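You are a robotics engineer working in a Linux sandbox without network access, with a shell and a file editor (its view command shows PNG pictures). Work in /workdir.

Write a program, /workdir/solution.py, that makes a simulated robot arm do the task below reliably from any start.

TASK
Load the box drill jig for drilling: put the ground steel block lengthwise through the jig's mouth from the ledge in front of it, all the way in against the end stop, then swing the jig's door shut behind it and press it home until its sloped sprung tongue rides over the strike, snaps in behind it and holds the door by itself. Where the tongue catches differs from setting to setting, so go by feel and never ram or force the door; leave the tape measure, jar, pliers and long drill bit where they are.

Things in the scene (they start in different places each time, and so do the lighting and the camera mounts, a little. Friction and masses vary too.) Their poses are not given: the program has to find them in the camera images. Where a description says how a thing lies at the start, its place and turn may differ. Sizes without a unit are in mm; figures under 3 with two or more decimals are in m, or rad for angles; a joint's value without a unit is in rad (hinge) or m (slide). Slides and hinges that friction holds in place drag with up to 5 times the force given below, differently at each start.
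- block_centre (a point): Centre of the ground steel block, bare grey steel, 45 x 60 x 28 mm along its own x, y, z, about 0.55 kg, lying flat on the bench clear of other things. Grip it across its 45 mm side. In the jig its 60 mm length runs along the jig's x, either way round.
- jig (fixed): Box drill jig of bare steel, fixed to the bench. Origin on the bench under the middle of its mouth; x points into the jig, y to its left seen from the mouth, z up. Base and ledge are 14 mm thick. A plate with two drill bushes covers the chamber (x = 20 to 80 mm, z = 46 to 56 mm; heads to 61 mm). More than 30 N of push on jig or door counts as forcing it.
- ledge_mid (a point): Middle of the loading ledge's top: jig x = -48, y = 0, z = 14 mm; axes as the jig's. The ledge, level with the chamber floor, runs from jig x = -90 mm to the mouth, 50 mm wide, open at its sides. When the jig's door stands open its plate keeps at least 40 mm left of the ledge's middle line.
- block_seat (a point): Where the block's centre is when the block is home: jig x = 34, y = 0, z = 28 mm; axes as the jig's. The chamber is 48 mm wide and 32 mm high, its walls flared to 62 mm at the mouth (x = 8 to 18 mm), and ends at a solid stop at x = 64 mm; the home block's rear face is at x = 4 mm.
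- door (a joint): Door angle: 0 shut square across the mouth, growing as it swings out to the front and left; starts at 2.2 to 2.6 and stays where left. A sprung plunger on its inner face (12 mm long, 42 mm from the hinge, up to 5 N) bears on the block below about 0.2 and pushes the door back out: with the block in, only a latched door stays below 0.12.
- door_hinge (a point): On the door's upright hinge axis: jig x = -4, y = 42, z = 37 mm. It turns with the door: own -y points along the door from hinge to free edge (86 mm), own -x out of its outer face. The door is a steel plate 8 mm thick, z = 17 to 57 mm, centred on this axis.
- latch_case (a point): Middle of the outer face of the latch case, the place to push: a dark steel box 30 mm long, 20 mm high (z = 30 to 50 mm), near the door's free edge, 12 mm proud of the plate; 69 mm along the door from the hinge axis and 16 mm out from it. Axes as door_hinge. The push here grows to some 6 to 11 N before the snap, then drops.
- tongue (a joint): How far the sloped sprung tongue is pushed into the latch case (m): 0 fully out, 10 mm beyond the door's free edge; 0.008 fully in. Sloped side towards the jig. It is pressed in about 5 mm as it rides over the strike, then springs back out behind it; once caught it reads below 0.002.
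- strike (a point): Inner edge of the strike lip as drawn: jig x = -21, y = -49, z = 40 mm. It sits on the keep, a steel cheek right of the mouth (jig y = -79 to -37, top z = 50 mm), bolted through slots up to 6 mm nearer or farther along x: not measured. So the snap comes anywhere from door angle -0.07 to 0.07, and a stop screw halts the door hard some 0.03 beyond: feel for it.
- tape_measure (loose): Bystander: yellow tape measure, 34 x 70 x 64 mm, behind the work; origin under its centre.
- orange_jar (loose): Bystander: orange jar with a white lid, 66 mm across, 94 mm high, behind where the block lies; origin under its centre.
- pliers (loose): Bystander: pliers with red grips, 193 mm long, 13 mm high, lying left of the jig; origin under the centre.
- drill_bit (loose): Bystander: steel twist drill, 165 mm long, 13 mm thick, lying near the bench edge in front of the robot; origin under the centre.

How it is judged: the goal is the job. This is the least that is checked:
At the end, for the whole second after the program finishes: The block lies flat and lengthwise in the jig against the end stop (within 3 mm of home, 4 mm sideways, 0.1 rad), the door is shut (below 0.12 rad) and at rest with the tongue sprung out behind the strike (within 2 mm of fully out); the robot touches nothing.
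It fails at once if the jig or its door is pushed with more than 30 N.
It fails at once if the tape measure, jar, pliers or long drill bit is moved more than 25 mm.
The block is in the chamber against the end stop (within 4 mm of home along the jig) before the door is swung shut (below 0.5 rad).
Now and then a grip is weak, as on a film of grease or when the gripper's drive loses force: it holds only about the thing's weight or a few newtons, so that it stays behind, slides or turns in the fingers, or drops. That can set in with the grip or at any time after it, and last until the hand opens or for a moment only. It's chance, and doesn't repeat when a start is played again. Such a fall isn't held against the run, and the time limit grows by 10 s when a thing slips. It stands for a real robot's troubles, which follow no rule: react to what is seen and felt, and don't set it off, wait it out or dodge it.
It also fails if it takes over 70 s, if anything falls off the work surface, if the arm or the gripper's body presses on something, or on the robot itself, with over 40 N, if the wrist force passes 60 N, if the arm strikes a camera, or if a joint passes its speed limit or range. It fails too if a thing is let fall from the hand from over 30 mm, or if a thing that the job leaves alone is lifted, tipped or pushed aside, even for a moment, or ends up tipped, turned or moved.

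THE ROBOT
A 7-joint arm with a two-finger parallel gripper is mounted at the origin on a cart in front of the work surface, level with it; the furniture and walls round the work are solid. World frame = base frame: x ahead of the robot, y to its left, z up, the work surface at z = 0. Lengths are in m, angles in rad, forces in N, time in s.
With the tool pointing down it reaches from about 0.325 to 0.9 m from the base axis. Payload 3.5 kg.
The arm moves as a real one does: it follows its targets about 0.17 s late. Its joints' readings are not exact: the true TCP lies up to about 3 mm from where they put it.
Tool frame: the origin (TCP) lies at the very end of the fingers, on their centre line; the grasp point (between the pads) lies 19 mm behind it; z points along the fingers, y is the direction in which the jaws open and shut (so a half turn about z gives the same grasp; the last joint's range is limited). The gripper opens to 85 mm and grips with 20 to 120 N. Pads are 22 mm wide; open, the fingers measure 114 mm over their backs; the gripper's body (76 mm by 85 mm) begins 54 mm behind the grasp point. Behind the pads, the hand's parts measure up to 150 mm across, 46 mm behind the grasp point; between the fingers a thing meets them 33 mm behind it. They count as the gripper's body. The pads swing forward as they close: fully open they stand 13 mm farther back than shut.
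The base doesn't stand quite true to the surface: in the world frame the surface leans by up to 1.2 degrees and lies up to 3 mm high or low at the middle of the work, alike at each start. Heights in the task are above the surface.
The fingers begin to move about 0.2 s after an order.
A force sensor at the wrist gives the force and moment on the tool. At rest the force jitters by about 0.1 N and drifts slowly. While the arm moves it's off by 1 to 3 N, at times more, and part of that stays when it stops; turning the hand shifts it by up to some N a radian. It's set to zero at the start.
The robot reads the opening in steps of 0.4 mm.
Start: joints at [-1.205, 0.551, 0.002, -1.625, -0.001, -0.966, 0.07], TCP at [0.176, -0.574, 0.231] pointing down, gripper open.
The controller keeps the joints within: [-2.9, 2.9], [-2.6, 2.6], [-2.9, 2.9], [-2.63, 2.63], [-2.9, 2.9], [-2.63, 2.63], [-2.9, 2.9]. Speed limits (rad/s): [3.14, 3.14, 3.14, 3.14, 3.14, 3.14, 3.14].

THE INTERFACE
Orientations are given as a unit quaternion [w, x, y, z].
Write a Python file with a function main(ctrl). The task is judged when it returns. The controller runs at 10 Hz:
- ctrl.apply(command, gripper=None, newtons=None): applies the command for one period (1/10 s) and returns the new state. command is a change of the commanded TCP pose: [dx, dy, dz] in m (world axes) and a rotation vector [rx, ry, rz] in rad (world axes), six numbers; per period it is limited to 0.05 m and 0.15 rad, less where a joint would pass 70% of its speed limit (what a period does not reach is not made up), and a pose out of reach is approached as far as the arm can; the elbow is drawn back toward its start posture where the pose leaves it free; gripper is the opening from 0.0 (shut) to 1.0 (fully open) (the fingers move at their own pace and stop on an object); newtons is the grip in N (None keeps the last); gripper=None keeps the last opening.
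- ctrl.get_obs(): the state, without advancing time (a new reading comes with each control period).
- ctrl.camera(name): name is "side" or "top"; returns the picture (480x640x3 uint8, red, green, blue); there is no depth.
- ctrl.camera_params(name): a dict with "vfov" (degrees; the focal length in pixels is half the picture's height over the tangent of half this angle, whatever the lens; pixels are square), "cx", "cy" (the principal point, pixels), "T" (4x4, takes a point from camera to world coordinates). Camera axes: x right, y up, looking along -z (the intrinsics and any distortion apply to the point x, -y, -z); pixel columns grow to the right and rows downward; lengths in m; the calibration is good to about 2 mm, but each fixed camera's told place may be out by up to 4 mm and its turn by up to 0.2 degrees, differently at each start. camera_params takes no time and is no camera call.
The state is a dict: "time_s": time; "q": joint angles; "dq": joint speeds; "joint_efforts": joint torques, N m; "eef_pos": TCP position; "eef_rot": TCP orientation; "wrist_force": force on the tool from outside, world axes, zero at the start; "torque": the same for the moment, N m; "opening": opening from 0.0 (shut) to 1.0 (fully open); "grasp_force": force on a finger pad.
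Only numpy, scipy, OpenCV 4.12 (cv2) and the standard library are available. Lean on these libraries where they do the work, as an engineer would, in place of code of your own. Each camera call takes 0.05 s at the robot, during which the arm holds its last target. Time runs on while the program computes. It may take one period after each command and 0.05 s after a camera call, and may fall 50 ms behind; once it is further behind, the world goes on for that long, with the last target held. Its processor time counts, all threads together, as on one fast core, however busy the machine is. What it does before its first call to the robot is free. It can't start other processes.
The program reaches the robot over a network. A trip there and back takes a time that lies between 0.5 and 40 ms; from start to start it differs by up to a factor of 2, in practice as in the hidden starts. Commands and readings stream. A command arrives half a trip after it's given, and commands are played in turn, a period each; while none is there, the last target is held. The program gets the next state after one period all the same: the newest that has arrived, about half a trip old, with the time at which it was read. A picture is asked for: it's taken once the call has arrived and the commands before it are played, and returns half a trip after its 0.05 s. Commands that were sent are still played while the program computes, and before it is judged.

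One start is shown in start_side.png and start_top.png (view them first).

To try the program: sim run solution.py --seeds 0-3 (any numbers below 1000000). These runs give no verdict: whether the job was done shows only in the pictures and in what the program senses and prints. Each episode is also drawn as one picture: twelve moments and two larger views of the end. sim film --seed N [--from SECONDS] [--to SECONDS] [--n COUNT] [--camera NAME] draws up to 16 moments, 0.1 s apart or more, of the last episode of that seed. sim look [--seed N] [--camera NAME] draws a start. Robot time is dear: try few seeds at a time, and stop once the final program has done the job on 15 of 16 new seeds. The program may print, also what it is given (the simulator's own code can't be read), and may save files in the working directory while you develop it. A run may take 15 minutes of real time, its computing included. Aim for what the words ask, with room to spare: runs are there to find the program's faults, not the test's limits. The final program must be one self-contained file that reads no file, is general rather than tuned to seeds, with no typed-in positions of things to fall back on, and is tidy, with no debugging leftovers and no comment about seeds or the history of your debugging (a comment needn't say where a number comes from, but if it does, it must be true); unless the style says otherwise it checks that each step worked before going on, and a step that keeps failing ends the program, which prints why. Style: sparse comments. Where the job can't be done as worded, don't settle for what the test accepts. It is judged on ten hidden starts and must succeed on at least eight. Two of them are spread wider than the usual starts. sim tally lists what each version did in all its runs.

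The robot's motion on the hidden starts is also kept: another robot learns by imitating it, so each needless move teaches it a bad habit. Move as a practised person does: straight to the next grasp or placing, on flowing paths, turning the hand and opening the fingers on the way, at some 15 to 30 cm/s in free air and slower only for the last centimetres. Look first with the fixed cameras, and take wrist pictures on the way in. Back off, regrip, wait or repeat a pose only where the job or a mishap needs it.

View /workdir/start_side.png

View /workdir/start_top.png

```bash
cd /workdir; ls -la; sim --help; sim run --help; sim look --help; sim film --help; python3 -c "import cv2,scipy,numpy,sys;print(cv2.__version__,scipy.__version__,numpy.__version__,sys.version)"; nproc
```

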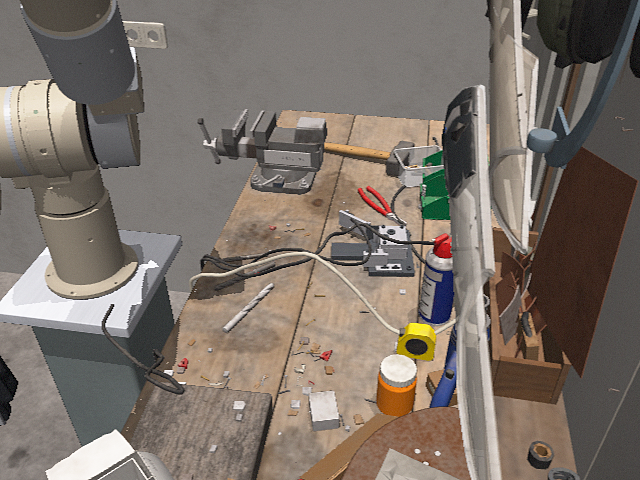

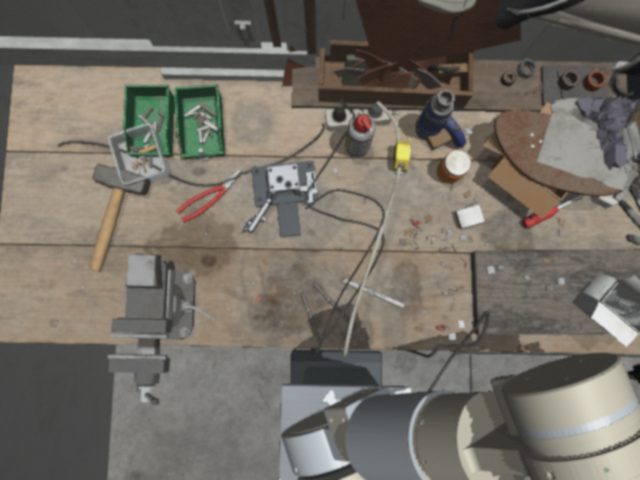

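```text
total 948
drwxr-xr-x  3 agent agent   4096 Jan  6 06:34 .
drwxr-xr-x 23 root  root    4096 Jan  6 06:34 ..
drwxr-xr-x  2 agent agent   4096 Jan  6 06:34 pics
-rw-r--r--  1 agent agent 564812 Jan  1  1970 start_side.png
-rw-r--r--  1 agent agent 389838 Jan  1  1970 start_top.png
usage: sim [-h] {run,look,film,tally} ...

positional arguments:
  {run,look,film,tally}

options:
  -h, --help            show this help message and exit
usage: sim run [-h] [--seeds SEEDS] [--film] program

positional arguments:
  program

options:
  -h, --help     show this help message and exit
  --seeds SEEDS
  --film
usage: sim look [-h] [--seed SEED] [--camera CAMERA]

options:
  -h, --help       show this help message and exit
  --seed SEED
  --camera CAMERA
usage: sim film [-h] [--seed SEED] [--from START] [--to STOP] [--n N]
                [--camera CAMERA]

options:
  -h, --help       show this help message and exit
  --seed SEED
  --from START
  --to STOP
  --n N
  --camera CAMERA
4.12.0 1.16.1 2.3.5 3.13.15 (main, Aug  5 2026, 12:25:43) [GCC 15.3.0]
4
```

```bash
cd /workdir; mkdir -p data; cat > grab.py <<'E'
import numpy as np, cv2, pickle, time, os, glob
def main(ctrl):
    d={'obs':ctrl.get_obs()}
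    for n in ('side','top'):
        d[n]=ctrl.camera(n); d[n+'_p']=ctrl.camera_params(n)
        d[n+'2']=ctrl.camera(n)
        print(n,d[n+'_p'])
    print(d['obs'])
    k=len(glob.glob('/workdir/data/g*.pkl'))
    pickle.dump(d,open(f'/workdir/data/g{k}.pkl','wb'))
E
sim run grab.py --seeds 0; sim look --seed 1; sim look --seed 1 --camera top; ls pics data; sim tally
```

```text
seed 0: ran (1.5 s)
  peaks (forces smoothed over 0.04 s; joint_speed as a share of its limit): {'wrist_N': 0.23, 'joint_speed': 0.0}
  printed:
    side {'vfov': 43.270042424378126, 'cx': 323.9805069333561, 'cy': 247.5207422120703, 'T': array([[ 0.99215168, -0.05698626,  0.11129961,  0.65448329],
           [ 0.12308166,  0.60200811, -0.78894686, -0.96189539],
           [-0.02204414,  0.79645389,  0.60429732,  0.84565977],
           [ 0.        ,  0.        ,  0.        ,  1.        ]])}
    top {'vfov': 47.37451003683152, 'cx': 320.8265585173362, 'cy': 236.04775389257236, 'T': array([[ 0.00403864,  0.99363572, -0.11256881,  0.37996324],
           [-0.99991574,  0.00262387, -0.01271331,  0.07709751],
           [-0.01233703,  0.11261067,  0.9935626 ,  1.36037182],
           [ 0.        ,  0.        ,  0.        ,  1.        ]])}
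    {'time_s': 0.0, 'q': array([-1.20513809e+00,  5.60111910e-01,  3.21748592e-03, -1.62456576e+00,
            8.09167406e-05, -9.65577156e-01,  7.03048629e-02]), 'dq': array([-0.00545216, -0.00167236, -0.00412251,  0.00033289,  0.00034569,
            0.00523572,  0.00062037]), 'joint_efforts': array([-2.52758463e-01, -6.55316994e+01, -5.53291258e+00,  1.91112391e+01,
           -1.23263455e+00, -1.31159198e-02,  7.37546386e-03]), 'eef_pos': array([ 0.17684363, -0.57237139,  0.22591004]), 'eef_rot': array([-0.00307209,  0.80434893, -0.59414078, -0.00317786]), 'wrist_force': array([0., 0., 0.]), 'torque': array([-0.0038241 , -0.00247357, -0.00575205]), 'grasp_force': 0.0, 'opening': 1.0003747072599531}
1 run
picture: /workdir/pics/look_1.png
picture: /workdir/pics/look_2.png
data:
g0.pkl

pics:
look_1.png
look_2.png
version 1, grab.py: 1 runs, on seeds 0; peak wrist force 0 N, highest fall 0 mm, largest shift of a thing to be left alone 0 mm
The program as it stands hasn't run.
```

```bash
cd /workdir; for s in 2 3 4 5; do sim look --seed $s --camera side; sim look --seed $s --camera top; done; python3 -c "
import cv2,pickle,numpy as np
d=pickle.load(open('data/g0.pkl','rb'))
print(cv2.imread('pics/look_1.png').shape,cv2.imread('pics/look_2.png').shape)
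print(np.std(d['top'].astype(float)-d['top2']),np.std(d['side'].astype(float)-d['side2']))
a=cv2.resize(d['top'][130:270,210:350,::-1],None,fx=6,fy=6,interpolation=cv2.INTER_CUBIC)
b=cv2.resize(d['side'][180:320,300:440,::-1],None,fx=6,fy=6,interpolation=cv2.INTER_CUBIC)
cv2.imwrite('z.png',np.hstack([a,b]))
"
```

View /workdir/z.png

View /workdir/pics/look_1.png

```text
picture: /workdir/pics/look_3.png
picture: /workdir/pics/look_4.png
picture: /workdir/pics/look_5.png
picture: /workdir/pics/look_6.png
picture: /workdir/pics/look_7.png
picture: /workdir/pics/look_8.png
picture: /workdir/pics/look_9.png
picture: /workdir/pics/look_10.png
(480, 640, 3) (480, 640, 3)
1.0997957900101822 3.6062652669839292
```

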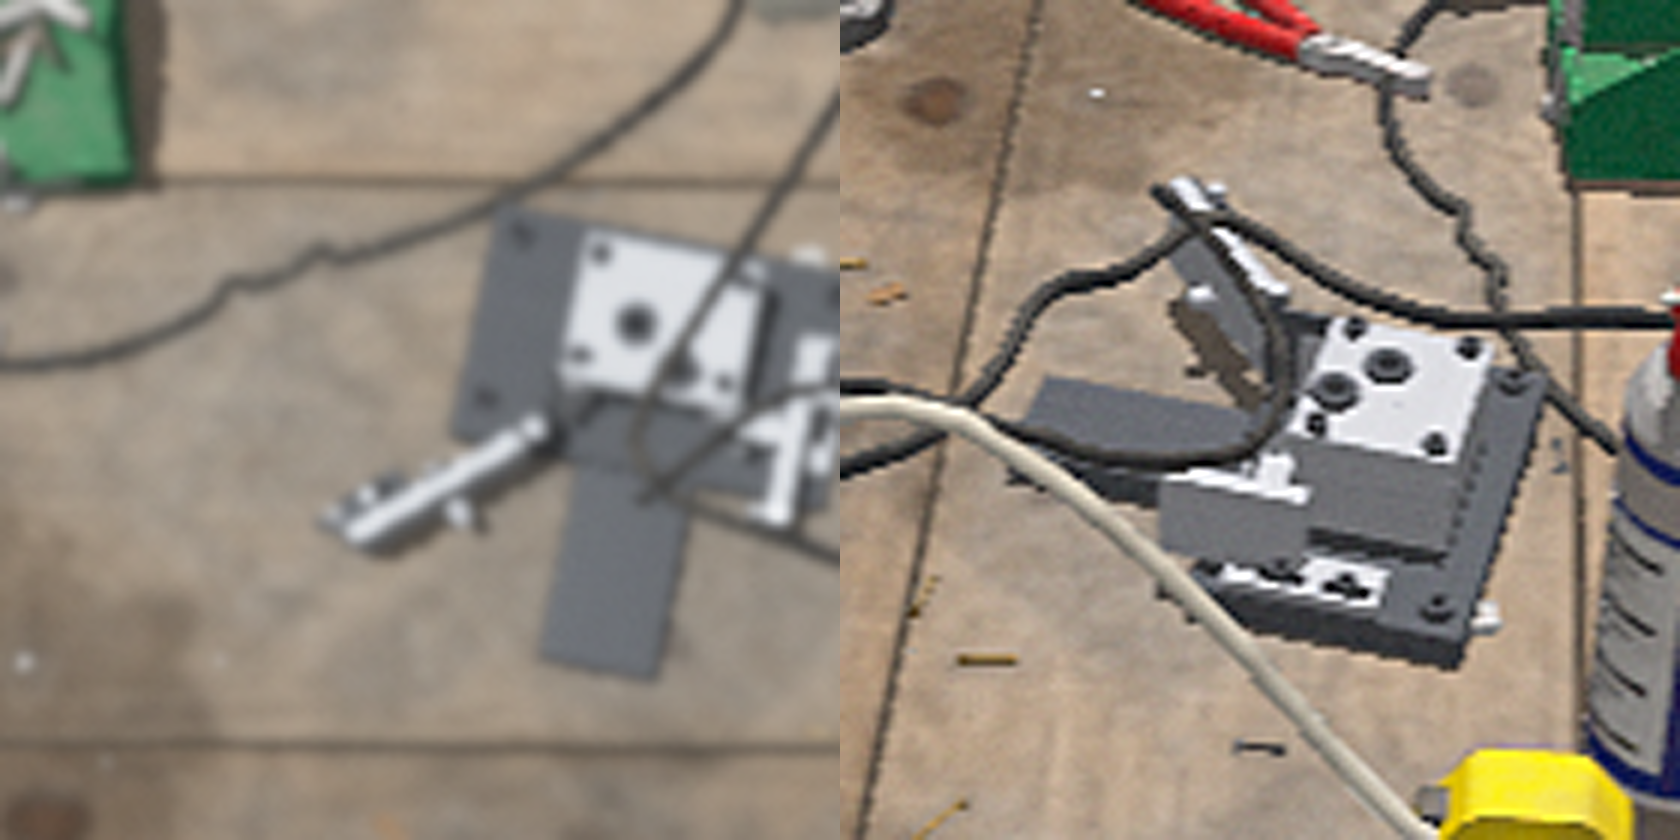

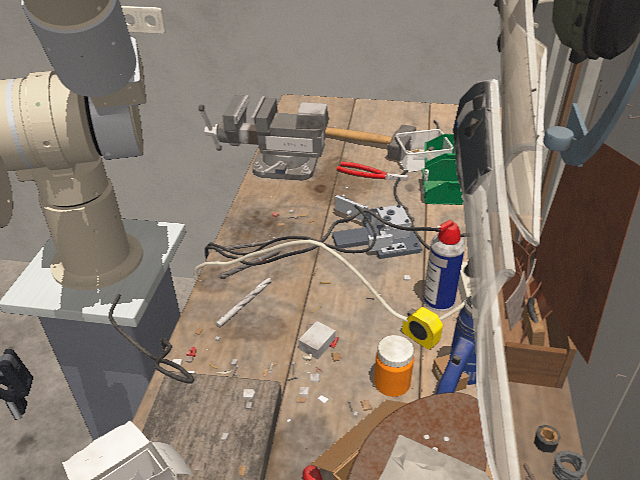

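```bash
cd /workdir; python3 -c "
import cv2,numpy as np
S=[cv2.imread(f'pics/look_{i}.png') for i in (1,3,5,7,9)]+[cv2.imread('start_side.png')]
T=[cv2.imread(f'pics/look_{i}.png') for i in (2,4,6,8,10)]+[cv2.imread('start_top.png')]
f=lambda L,y0,y1,x0,x1:np.vstack([np.hstack([cv2.resize(a[y0:y1,x0:x1],None,fx=2,fy=2,interpolation=cv2.INTER_CUBIC) for a in L[k:k+3]]) for k in (0,3)])
cv2.imwrite('z.png',f(S,160,480,200,500));cv2.imwrite('z2.png',f(T,80,340,210,540))
"
```

View /workdir/z.png

View /workdir/z2.png

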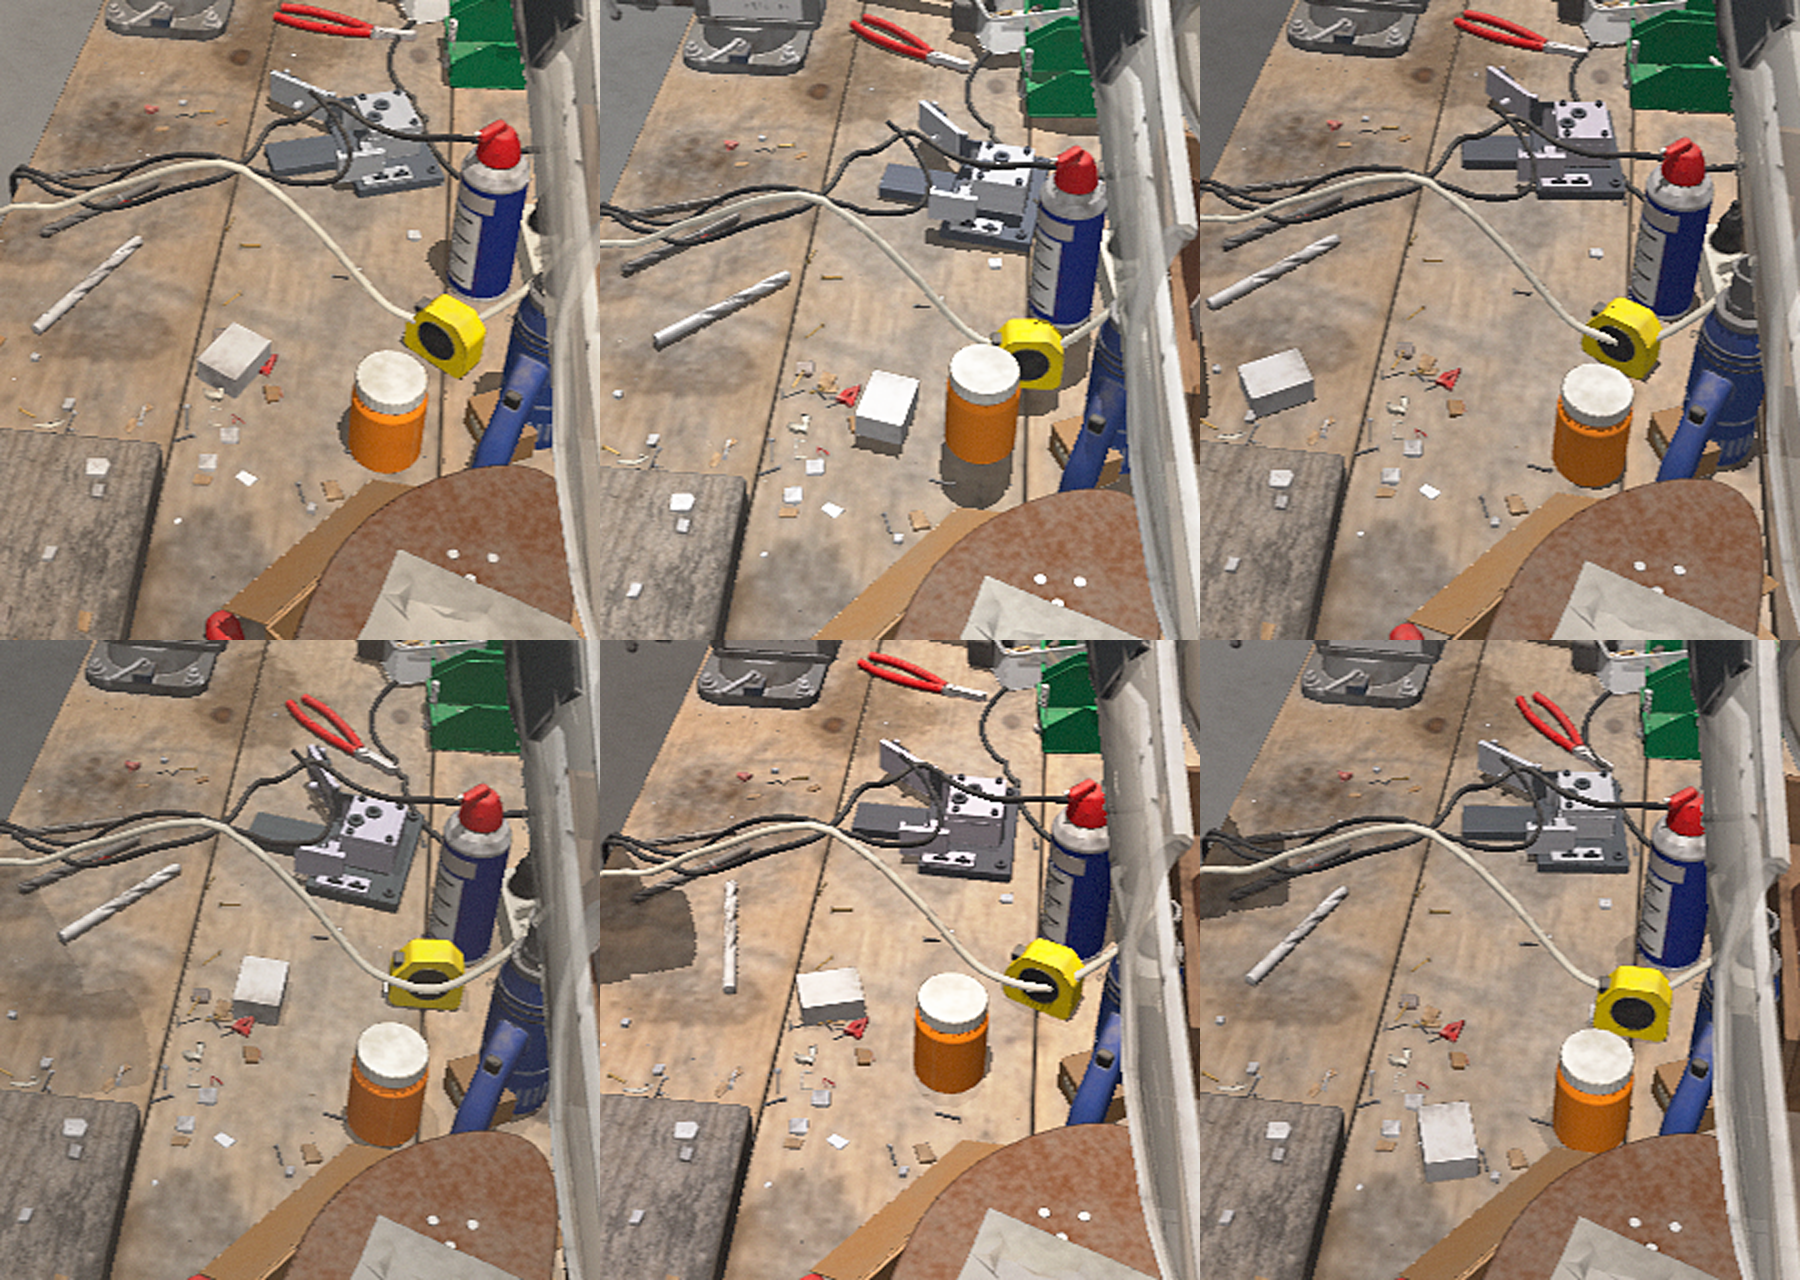

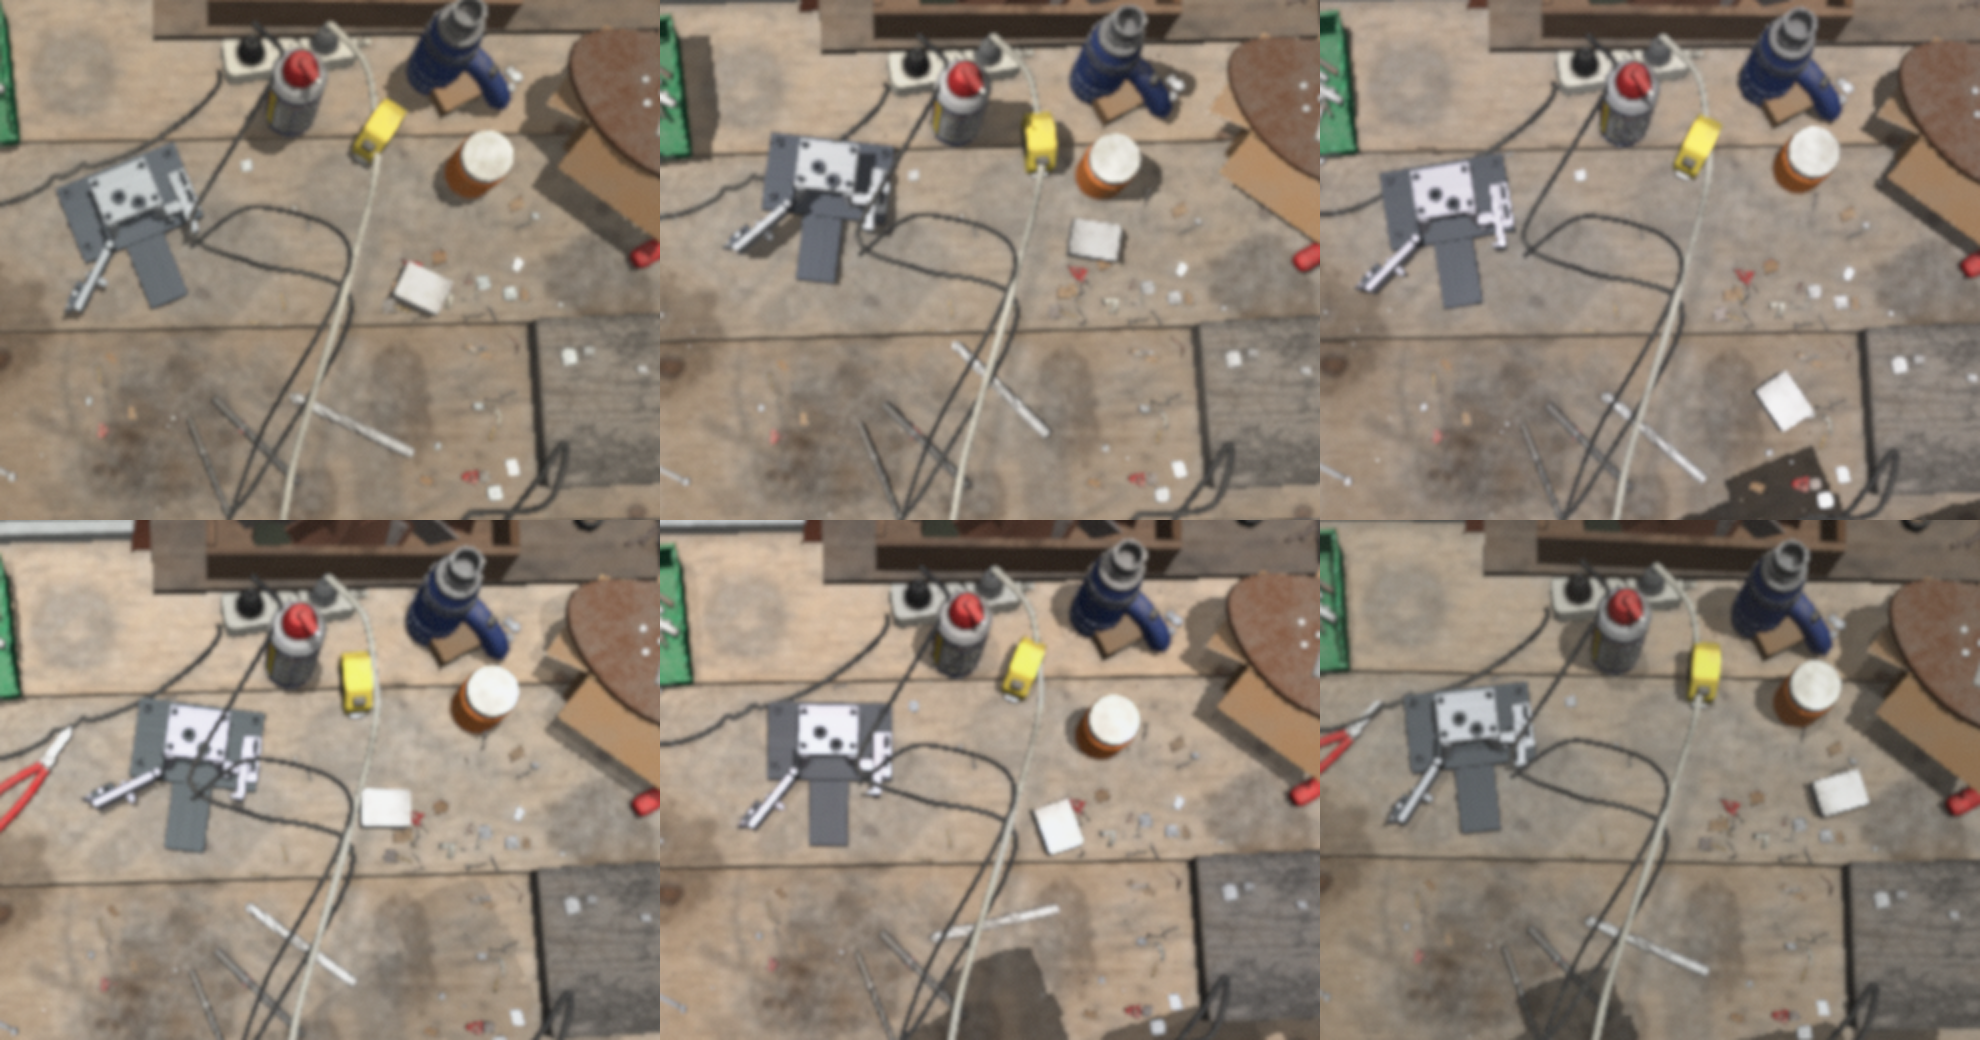

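```bash
cd /workdir; cat > grab.py <<'E'
import numpy as np, cv2, pickle, time, os, glob
def main(ctrl):
    d={'obs':ctrl.get_obs()}
    for n in ('side','top'):
        d[n]=ctrl.camera(n); d[n+'_p']=ctrl.camera_params(n)
    k='%d'%int(abs(d['top_p']['T'][0,3])*1e7)
    print(k, d['top_p']['T'][:3,3],d['top_p']['vfov'],d['side_p']['T'][:3,3],d['side_p']['vfov'])
    pickle.dump(d,open(f'/workdir/data/h{k}.pkl','wb'))
E
sim run grab.py --seeds 1-11 > g.log; cat g.log | grep -v peaks; python3 - <<'E'
import re,os
t=open('/workdir/g.log').read()
for s,k in re.findall(r'seed (\d+):.*?printed:\s+(\d+)',t,re.S): os.rename(f'/workdir/data/h{k}.pkl',f'/workdir/data/g{s}.pkl')
E
ls data
```

```text
seed 1: ran (1.4 s)
  printed:
    3821923 [0.38219233 0.06569486 1.35729635] 47.37451003683152 [ 0.67216876 -0.95702556  0.86857233] 43.270042424378126
seed 2: ran (1.4 s)
  printed:
    3668955 [0.36689558 0.05874387 1.38394031] 47.37451003683152 [ 0.67665761 -0.96323374  0.86318465] 43.270042424378126
seed 3: ran (1.4 s)
  printed:
    3823459 [0.38234591 0.05826106 1.37916452] 47.37451003683152 [ 0.65423903 -0.96653178  0.85963937] 43.270042424378126
seed 4: ran (1.4 s)
  printed:
    3839546 [0.38395463 0.06422853 1.3547346 ] 47.37451003683152 [ 0.66128216 -0.95507458  0.86918216] 43.270042424378126
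seed 5: ran (1.4 s)
  printed:
    3579499 [0.35794996 0.06435124 1.38434091] 47.37451003683152 [ 0.68411858 -0.96680299  0.85311749] 43.270042424378126
seed 6: ran (1.4 s)
  printed:
    3666095 [0.36660953 0.04513841 1.38347218] 47.37451003683152 [ 0.65830834 -0.96915734  0.86817611] 43.270042424378126
seed 7: ran (1.4 s)
  printed:
    3839892 [0.38398926 0.07573109 1.35363101] 47.37451003683152 [ 0.65672324 -0.981923    0.83839254] 43.270042424378126
seed 8: ran (1.4 s)
  printed:
    3567961 [0.35679617 0.07190322 1.37434913] 47.37451003683152 [ 0.68364579 -0.95291149  0.86118351] 43.270042424378126
seed 9: ran (1.4 s)
  printed:
    3542570 [0.35425704 0.05850333 1.38025568] 47.37451003683152 [ 0.67368127 -0.9823781   0.85281951] 43.270042424378126
seed 10: ran (1.4 s)
  printed:
    3704309 [0.37043095 0.06177781 1.38728307] 47.37451003683152 [ 0.66924577 -0.94334602  0.84434674] 43.270042424378126
seed 11: ran (1.4 s)
  printed:
    3597521 [0.35975214 0.06334216 1.35452969] 47.37451003683152 [ 0.65905753 -0.9644359   0.84845899] 43.270042424378126
11 run
g0.pkl
g1.pkl
g10.pkl
g11.pkl
g2.pkl
g3.pkl
g4.pkl
g5.pkl
g6.pkl
g7.pkl
g8.pkl
g9.pkl
```

```bash
cd /workdir; cat > vz.py <<'E'
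import numpy as np, cv2, pickle
def load(s): return pickle.load(open(f'/workdir/data/g{s}.pkl','rb'))
def proj(p,P):
    T=p['T']; c=(np.asarray(P,float)-T[:3,3])@T[:3,:3]; f=240/np.tan(np.radians(p['vfov'])/2)
    return np.stack([p['cx']+f*c[...,0]/-c[...,2],p['cy']-f*c[...,1]/-c[...,2]],-1)
def rect(img,p,z,x0,x1,y0,y1,res,pose=(0,0,0)):
    X,Y=np.meshgrid(np.arange(x1,x0,-res),np.arange(y1,y0,-res),indexing='ij')
    c,s=np.cos(pose[2]),np.sin(pose[2])
    uv=proj(p,np.stack([pose[0]+c*X-s*Y,pose[1]+s*X+c*Y,X*0+z],-1)).astype(np.float32)
    return cv2.remap(img,uv[...,0],uv[...,1],cv2.INTER_CUBIC)
E
python3 - <<'E'
from vz import *
R=[]
for s in range(12):
    d=load(s); R.append(rect(d['top'],d['top_p'],0.014,0.3,0.85,-0.45,0.4,0.0014))
cv2.imwrite('z.png',np.vstack([np.hstack(R[k:k+3]) for k in (0,3,6,9)])[...,::-1])
d=load(3)
a=rect(d['top'],d['top_p'],0.014,0.52,0.80,0.05,0.33,0.0003)
b=rect(d['side'],d['side_p'],0.014,0.52,0.80,0.05,0.33,0.0003)
cv2.imwrite('z2.png',np.hstack([a,b])[...,::-1])
E
```

View /workdir/z.png

View /workdir/z2.png

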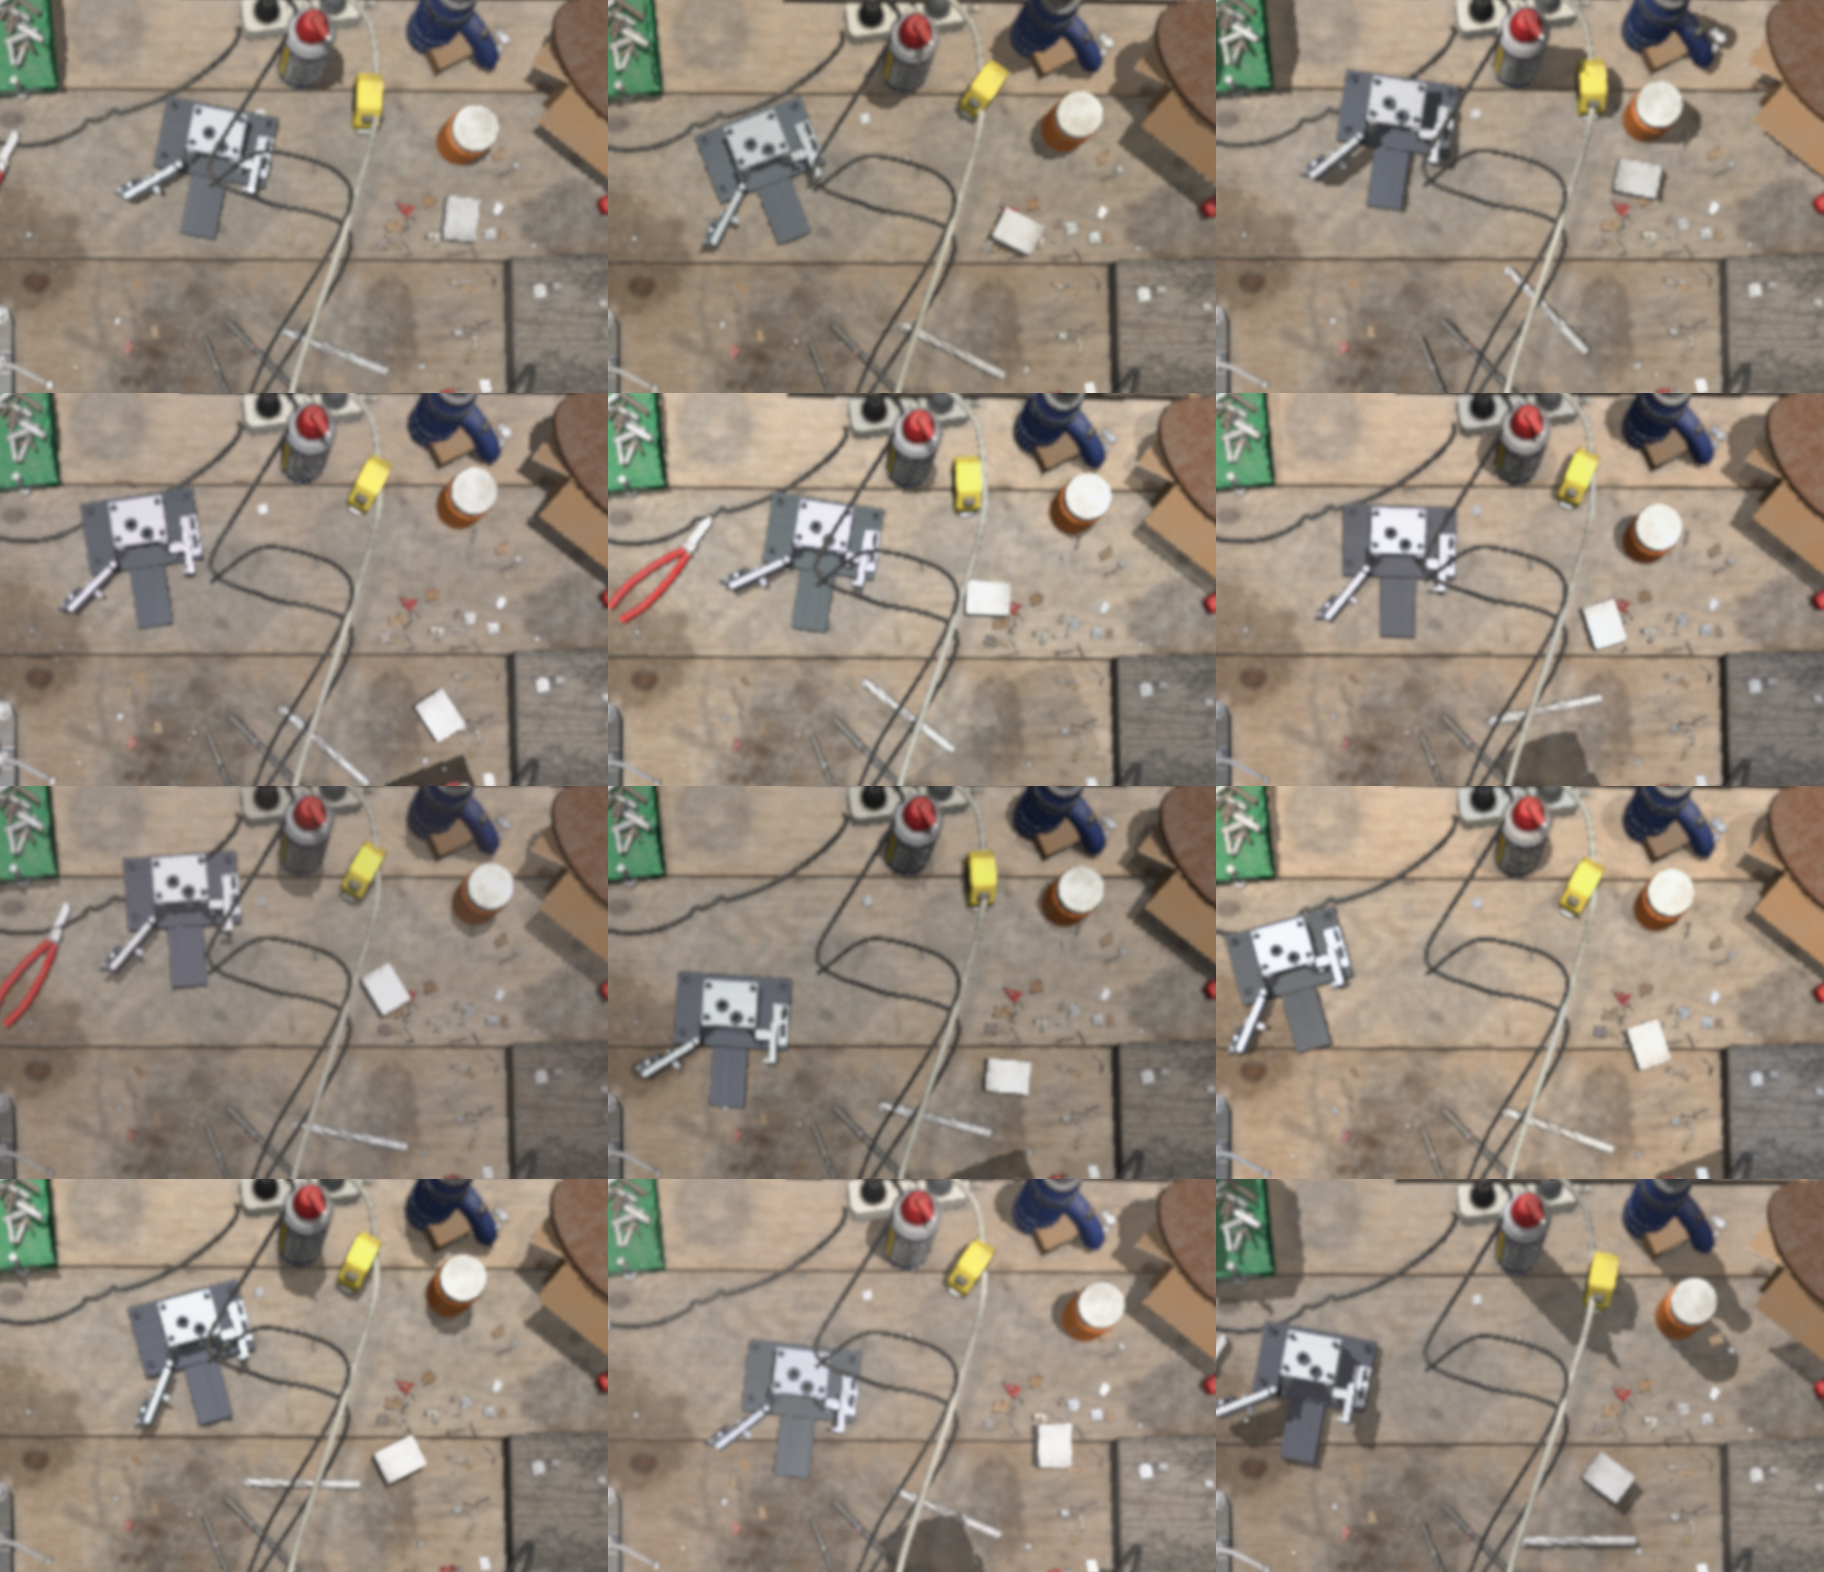

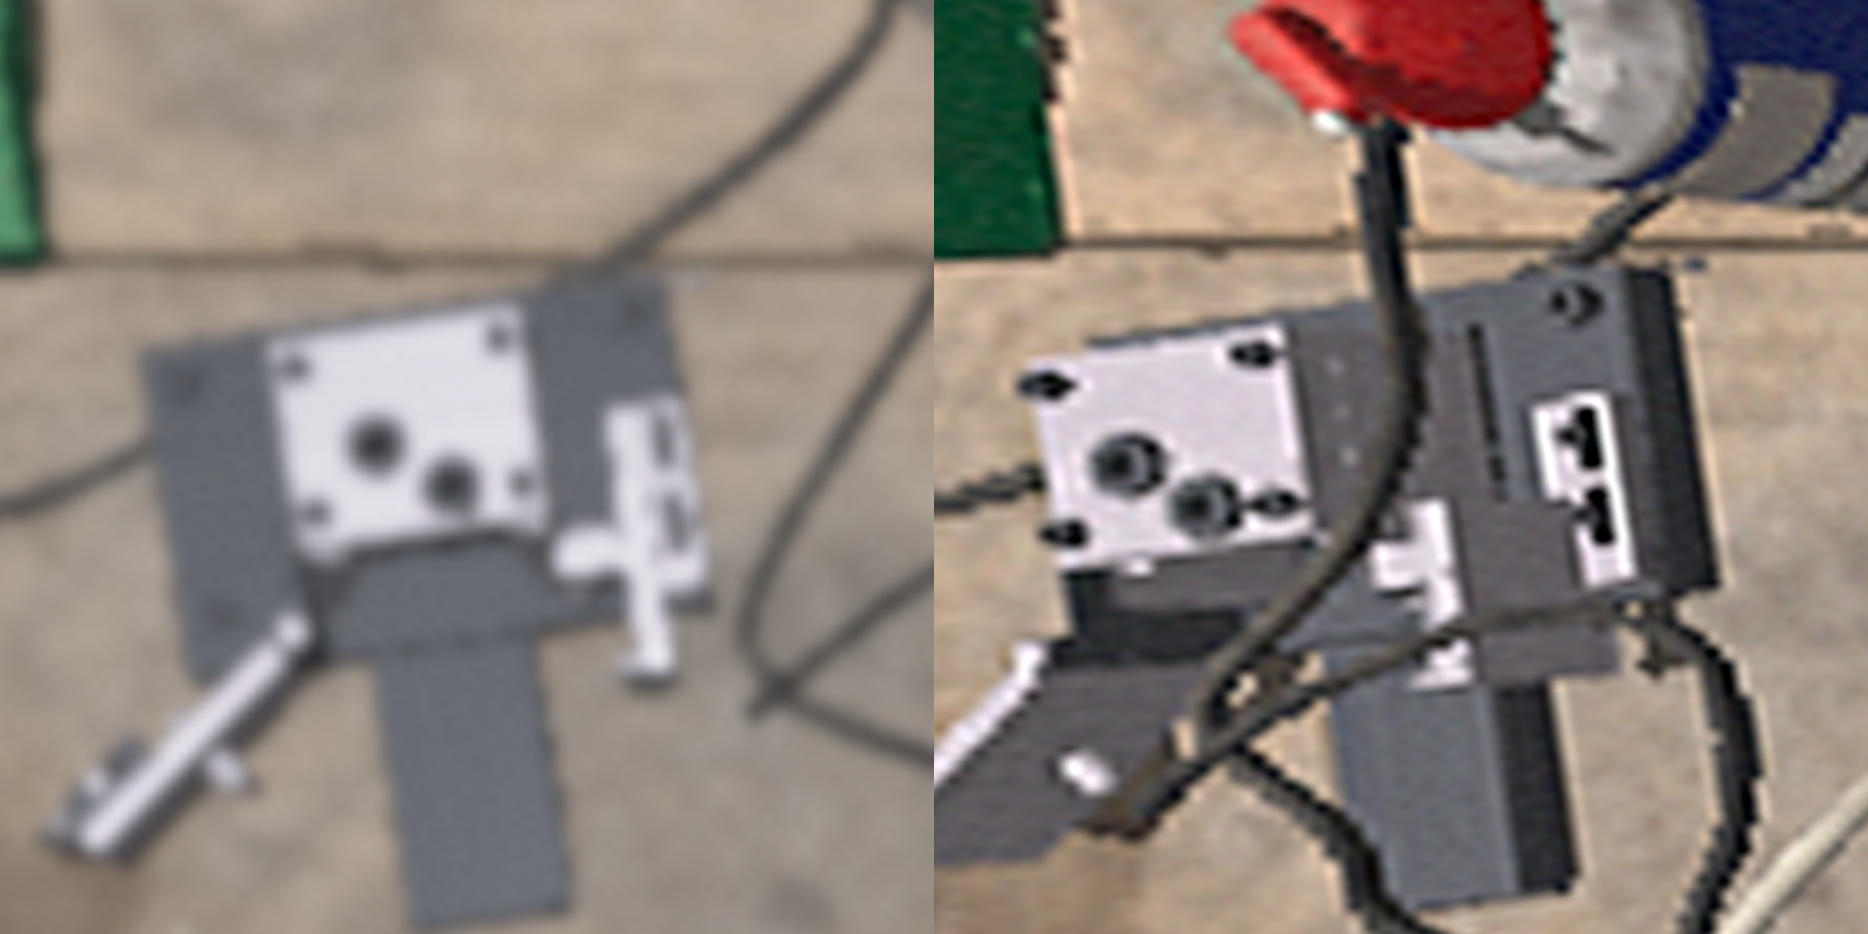

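```bash
cd /workdir; cat > c1.py <<'E'
from vz import *
import time
def coarse(d):
    res=0.003
    x0,x1,y0,y1=0.3,0.95,-0.25,0.6
    out=[]
    A=rect(d['top'],d['top_p'],0.014,x0,x1,y0,y1,res).astype(np.float32)
    B=rect(d['top'],d['top_p'],0.056,x0,x1,y0,y1,res).astype(np.float32)
    st=np.clip((0.09-(A[...,0]-A[...,2])/(A[...,0]+A[...,2]+1))/0.07,0,1)
    g=B.mean(2)
    X,Y=np.meshgrid(np.arange(40,-41,-1)*res,np.arange(40,-41,-1)*res,indexing='ij')
    best=(-9,)
    for a in np.radians(np.arange(-50,51,3)):
        c,s=np.cos(a),np.sin(a); x=(c*X+s*Y)*1e3; y=(-s*X+c*Y)*1e3
        box=lambda a,b,w:(x>a)&(x<b)&(abs(y)<w)
        m=box(-8,90,80)|box(-90,0,25); o=(box(-20,102,92)|box(-102,0,37))&~m
        t1=(m/m.sum()-o/o.sum()).astype(np.float32)
        m=box(20,80,38); o=box(10,88,50)&~m
        t2=(m/m.sum()-o/o.sum()).astype(np.float32)
        S=cv2.filter2D(st,-1,t1)+cv2.filter2D(g,-1,t2)/100
        i,j=np.unravel_index(S.argmax(),S.shape)
        if S[i,j]>best[0]: best=(S[i,j],x1-i*res,y1-j*res,a)
    return best
if __name__=='__main__':
    P=[]
    acc={}
    for s in range(12):
        d=load(s);t=time.time();b=coarse(d);print(s,np.round(b,3),time.time()-t);P.append(b[1:])
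    # align by ECC per camera and height
    rows=[]
    for cam in ('top','side'):
      row=[]
      for z in (0.014,0.056):
        ims=[rect(load(s)[cam],load(s)[cam+'_p'],z,-0.11,0.11,-0.11,0.11,0.00025,P[s]) for s in range(12)]
        gs=[cv2.cvtColor(i,cv2.COLOR_RGB2GRAY).astype(np.float32) for i in ims]
        ref=np.median(gs,0).astype(np.float32)
        mask=np.zeros(ref.shape,np.uint8)
        if z>0.05: mask[90:400,250:630]=1
        else: mask[:]=1; mask[90:400,250:630]=0; mask[440:,:300]=0
        al=[]
        for i,g in zip(ims,gs):
            W=np.eye(2,3,dtype=np.float32)
            try: _,W=cv2.findTransformECC(ref,g,W,cv2.MOTION_EUCLIDEAN,(3,30,1e-4),mask,9)
            except Exception as e: pass
            al.append(cv2.warpAffine(i,W,(880,880),flags=cv2.INTER_LINEAR+cv2.WARP_INVERSE_MAP))
        m=np.median(al,0).astype(np.uint8).copy()
        for k in range(-100,101,20):
            q=int(440-k*4); cv2.line(m,(q,0),(q,880),(255,0,0) if k==0 else (0,160,255),1); cv2.line(m,(0,q),(880,q),(255,0,0) if k==0 else (0,160,255),1)
        row.append(m)
      rows.append(np.hstack(row))
    cv2.imwrite('z.png',np.vstack(rows)[...,::-1])
E
python3 c1.py
```

View /workdir/z.png

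```text
0 [ 1.296  0.608  0.108 -0.192] 0.371204137802124
1 [1.356 0.602 0.171 0.384] 0.2805342674255371
2 [ 1.415  0.65   0.153 -0.14 ] 0.25838232040405273
3 [1.305 0.614 0.195 0.175] 0.30305051803588867
4 [ 1.397  0.608  0.105 -0.14 ] 0.3504784107208252
5 [ 1.66   0.599  0.144 -0.035] 0.3737220764160156
6 [1.289 0.659 0.141 0.07 ] 0.2764434814453125
7 [ 1.456  0.491  0.228 -0.035] 0.2617526054382324
8 [1.631 0.569 0.285 0.279] 0.24144363403320312
9 [1.515 0.599 0.12  0.279] 0.27649760246276855
10 [ 1.26   0.524  0.135 -0.14 ] 0.3070509433746338
11 [ 1.568  0.545  0.27  -0.192] 0.22748541831970215
```

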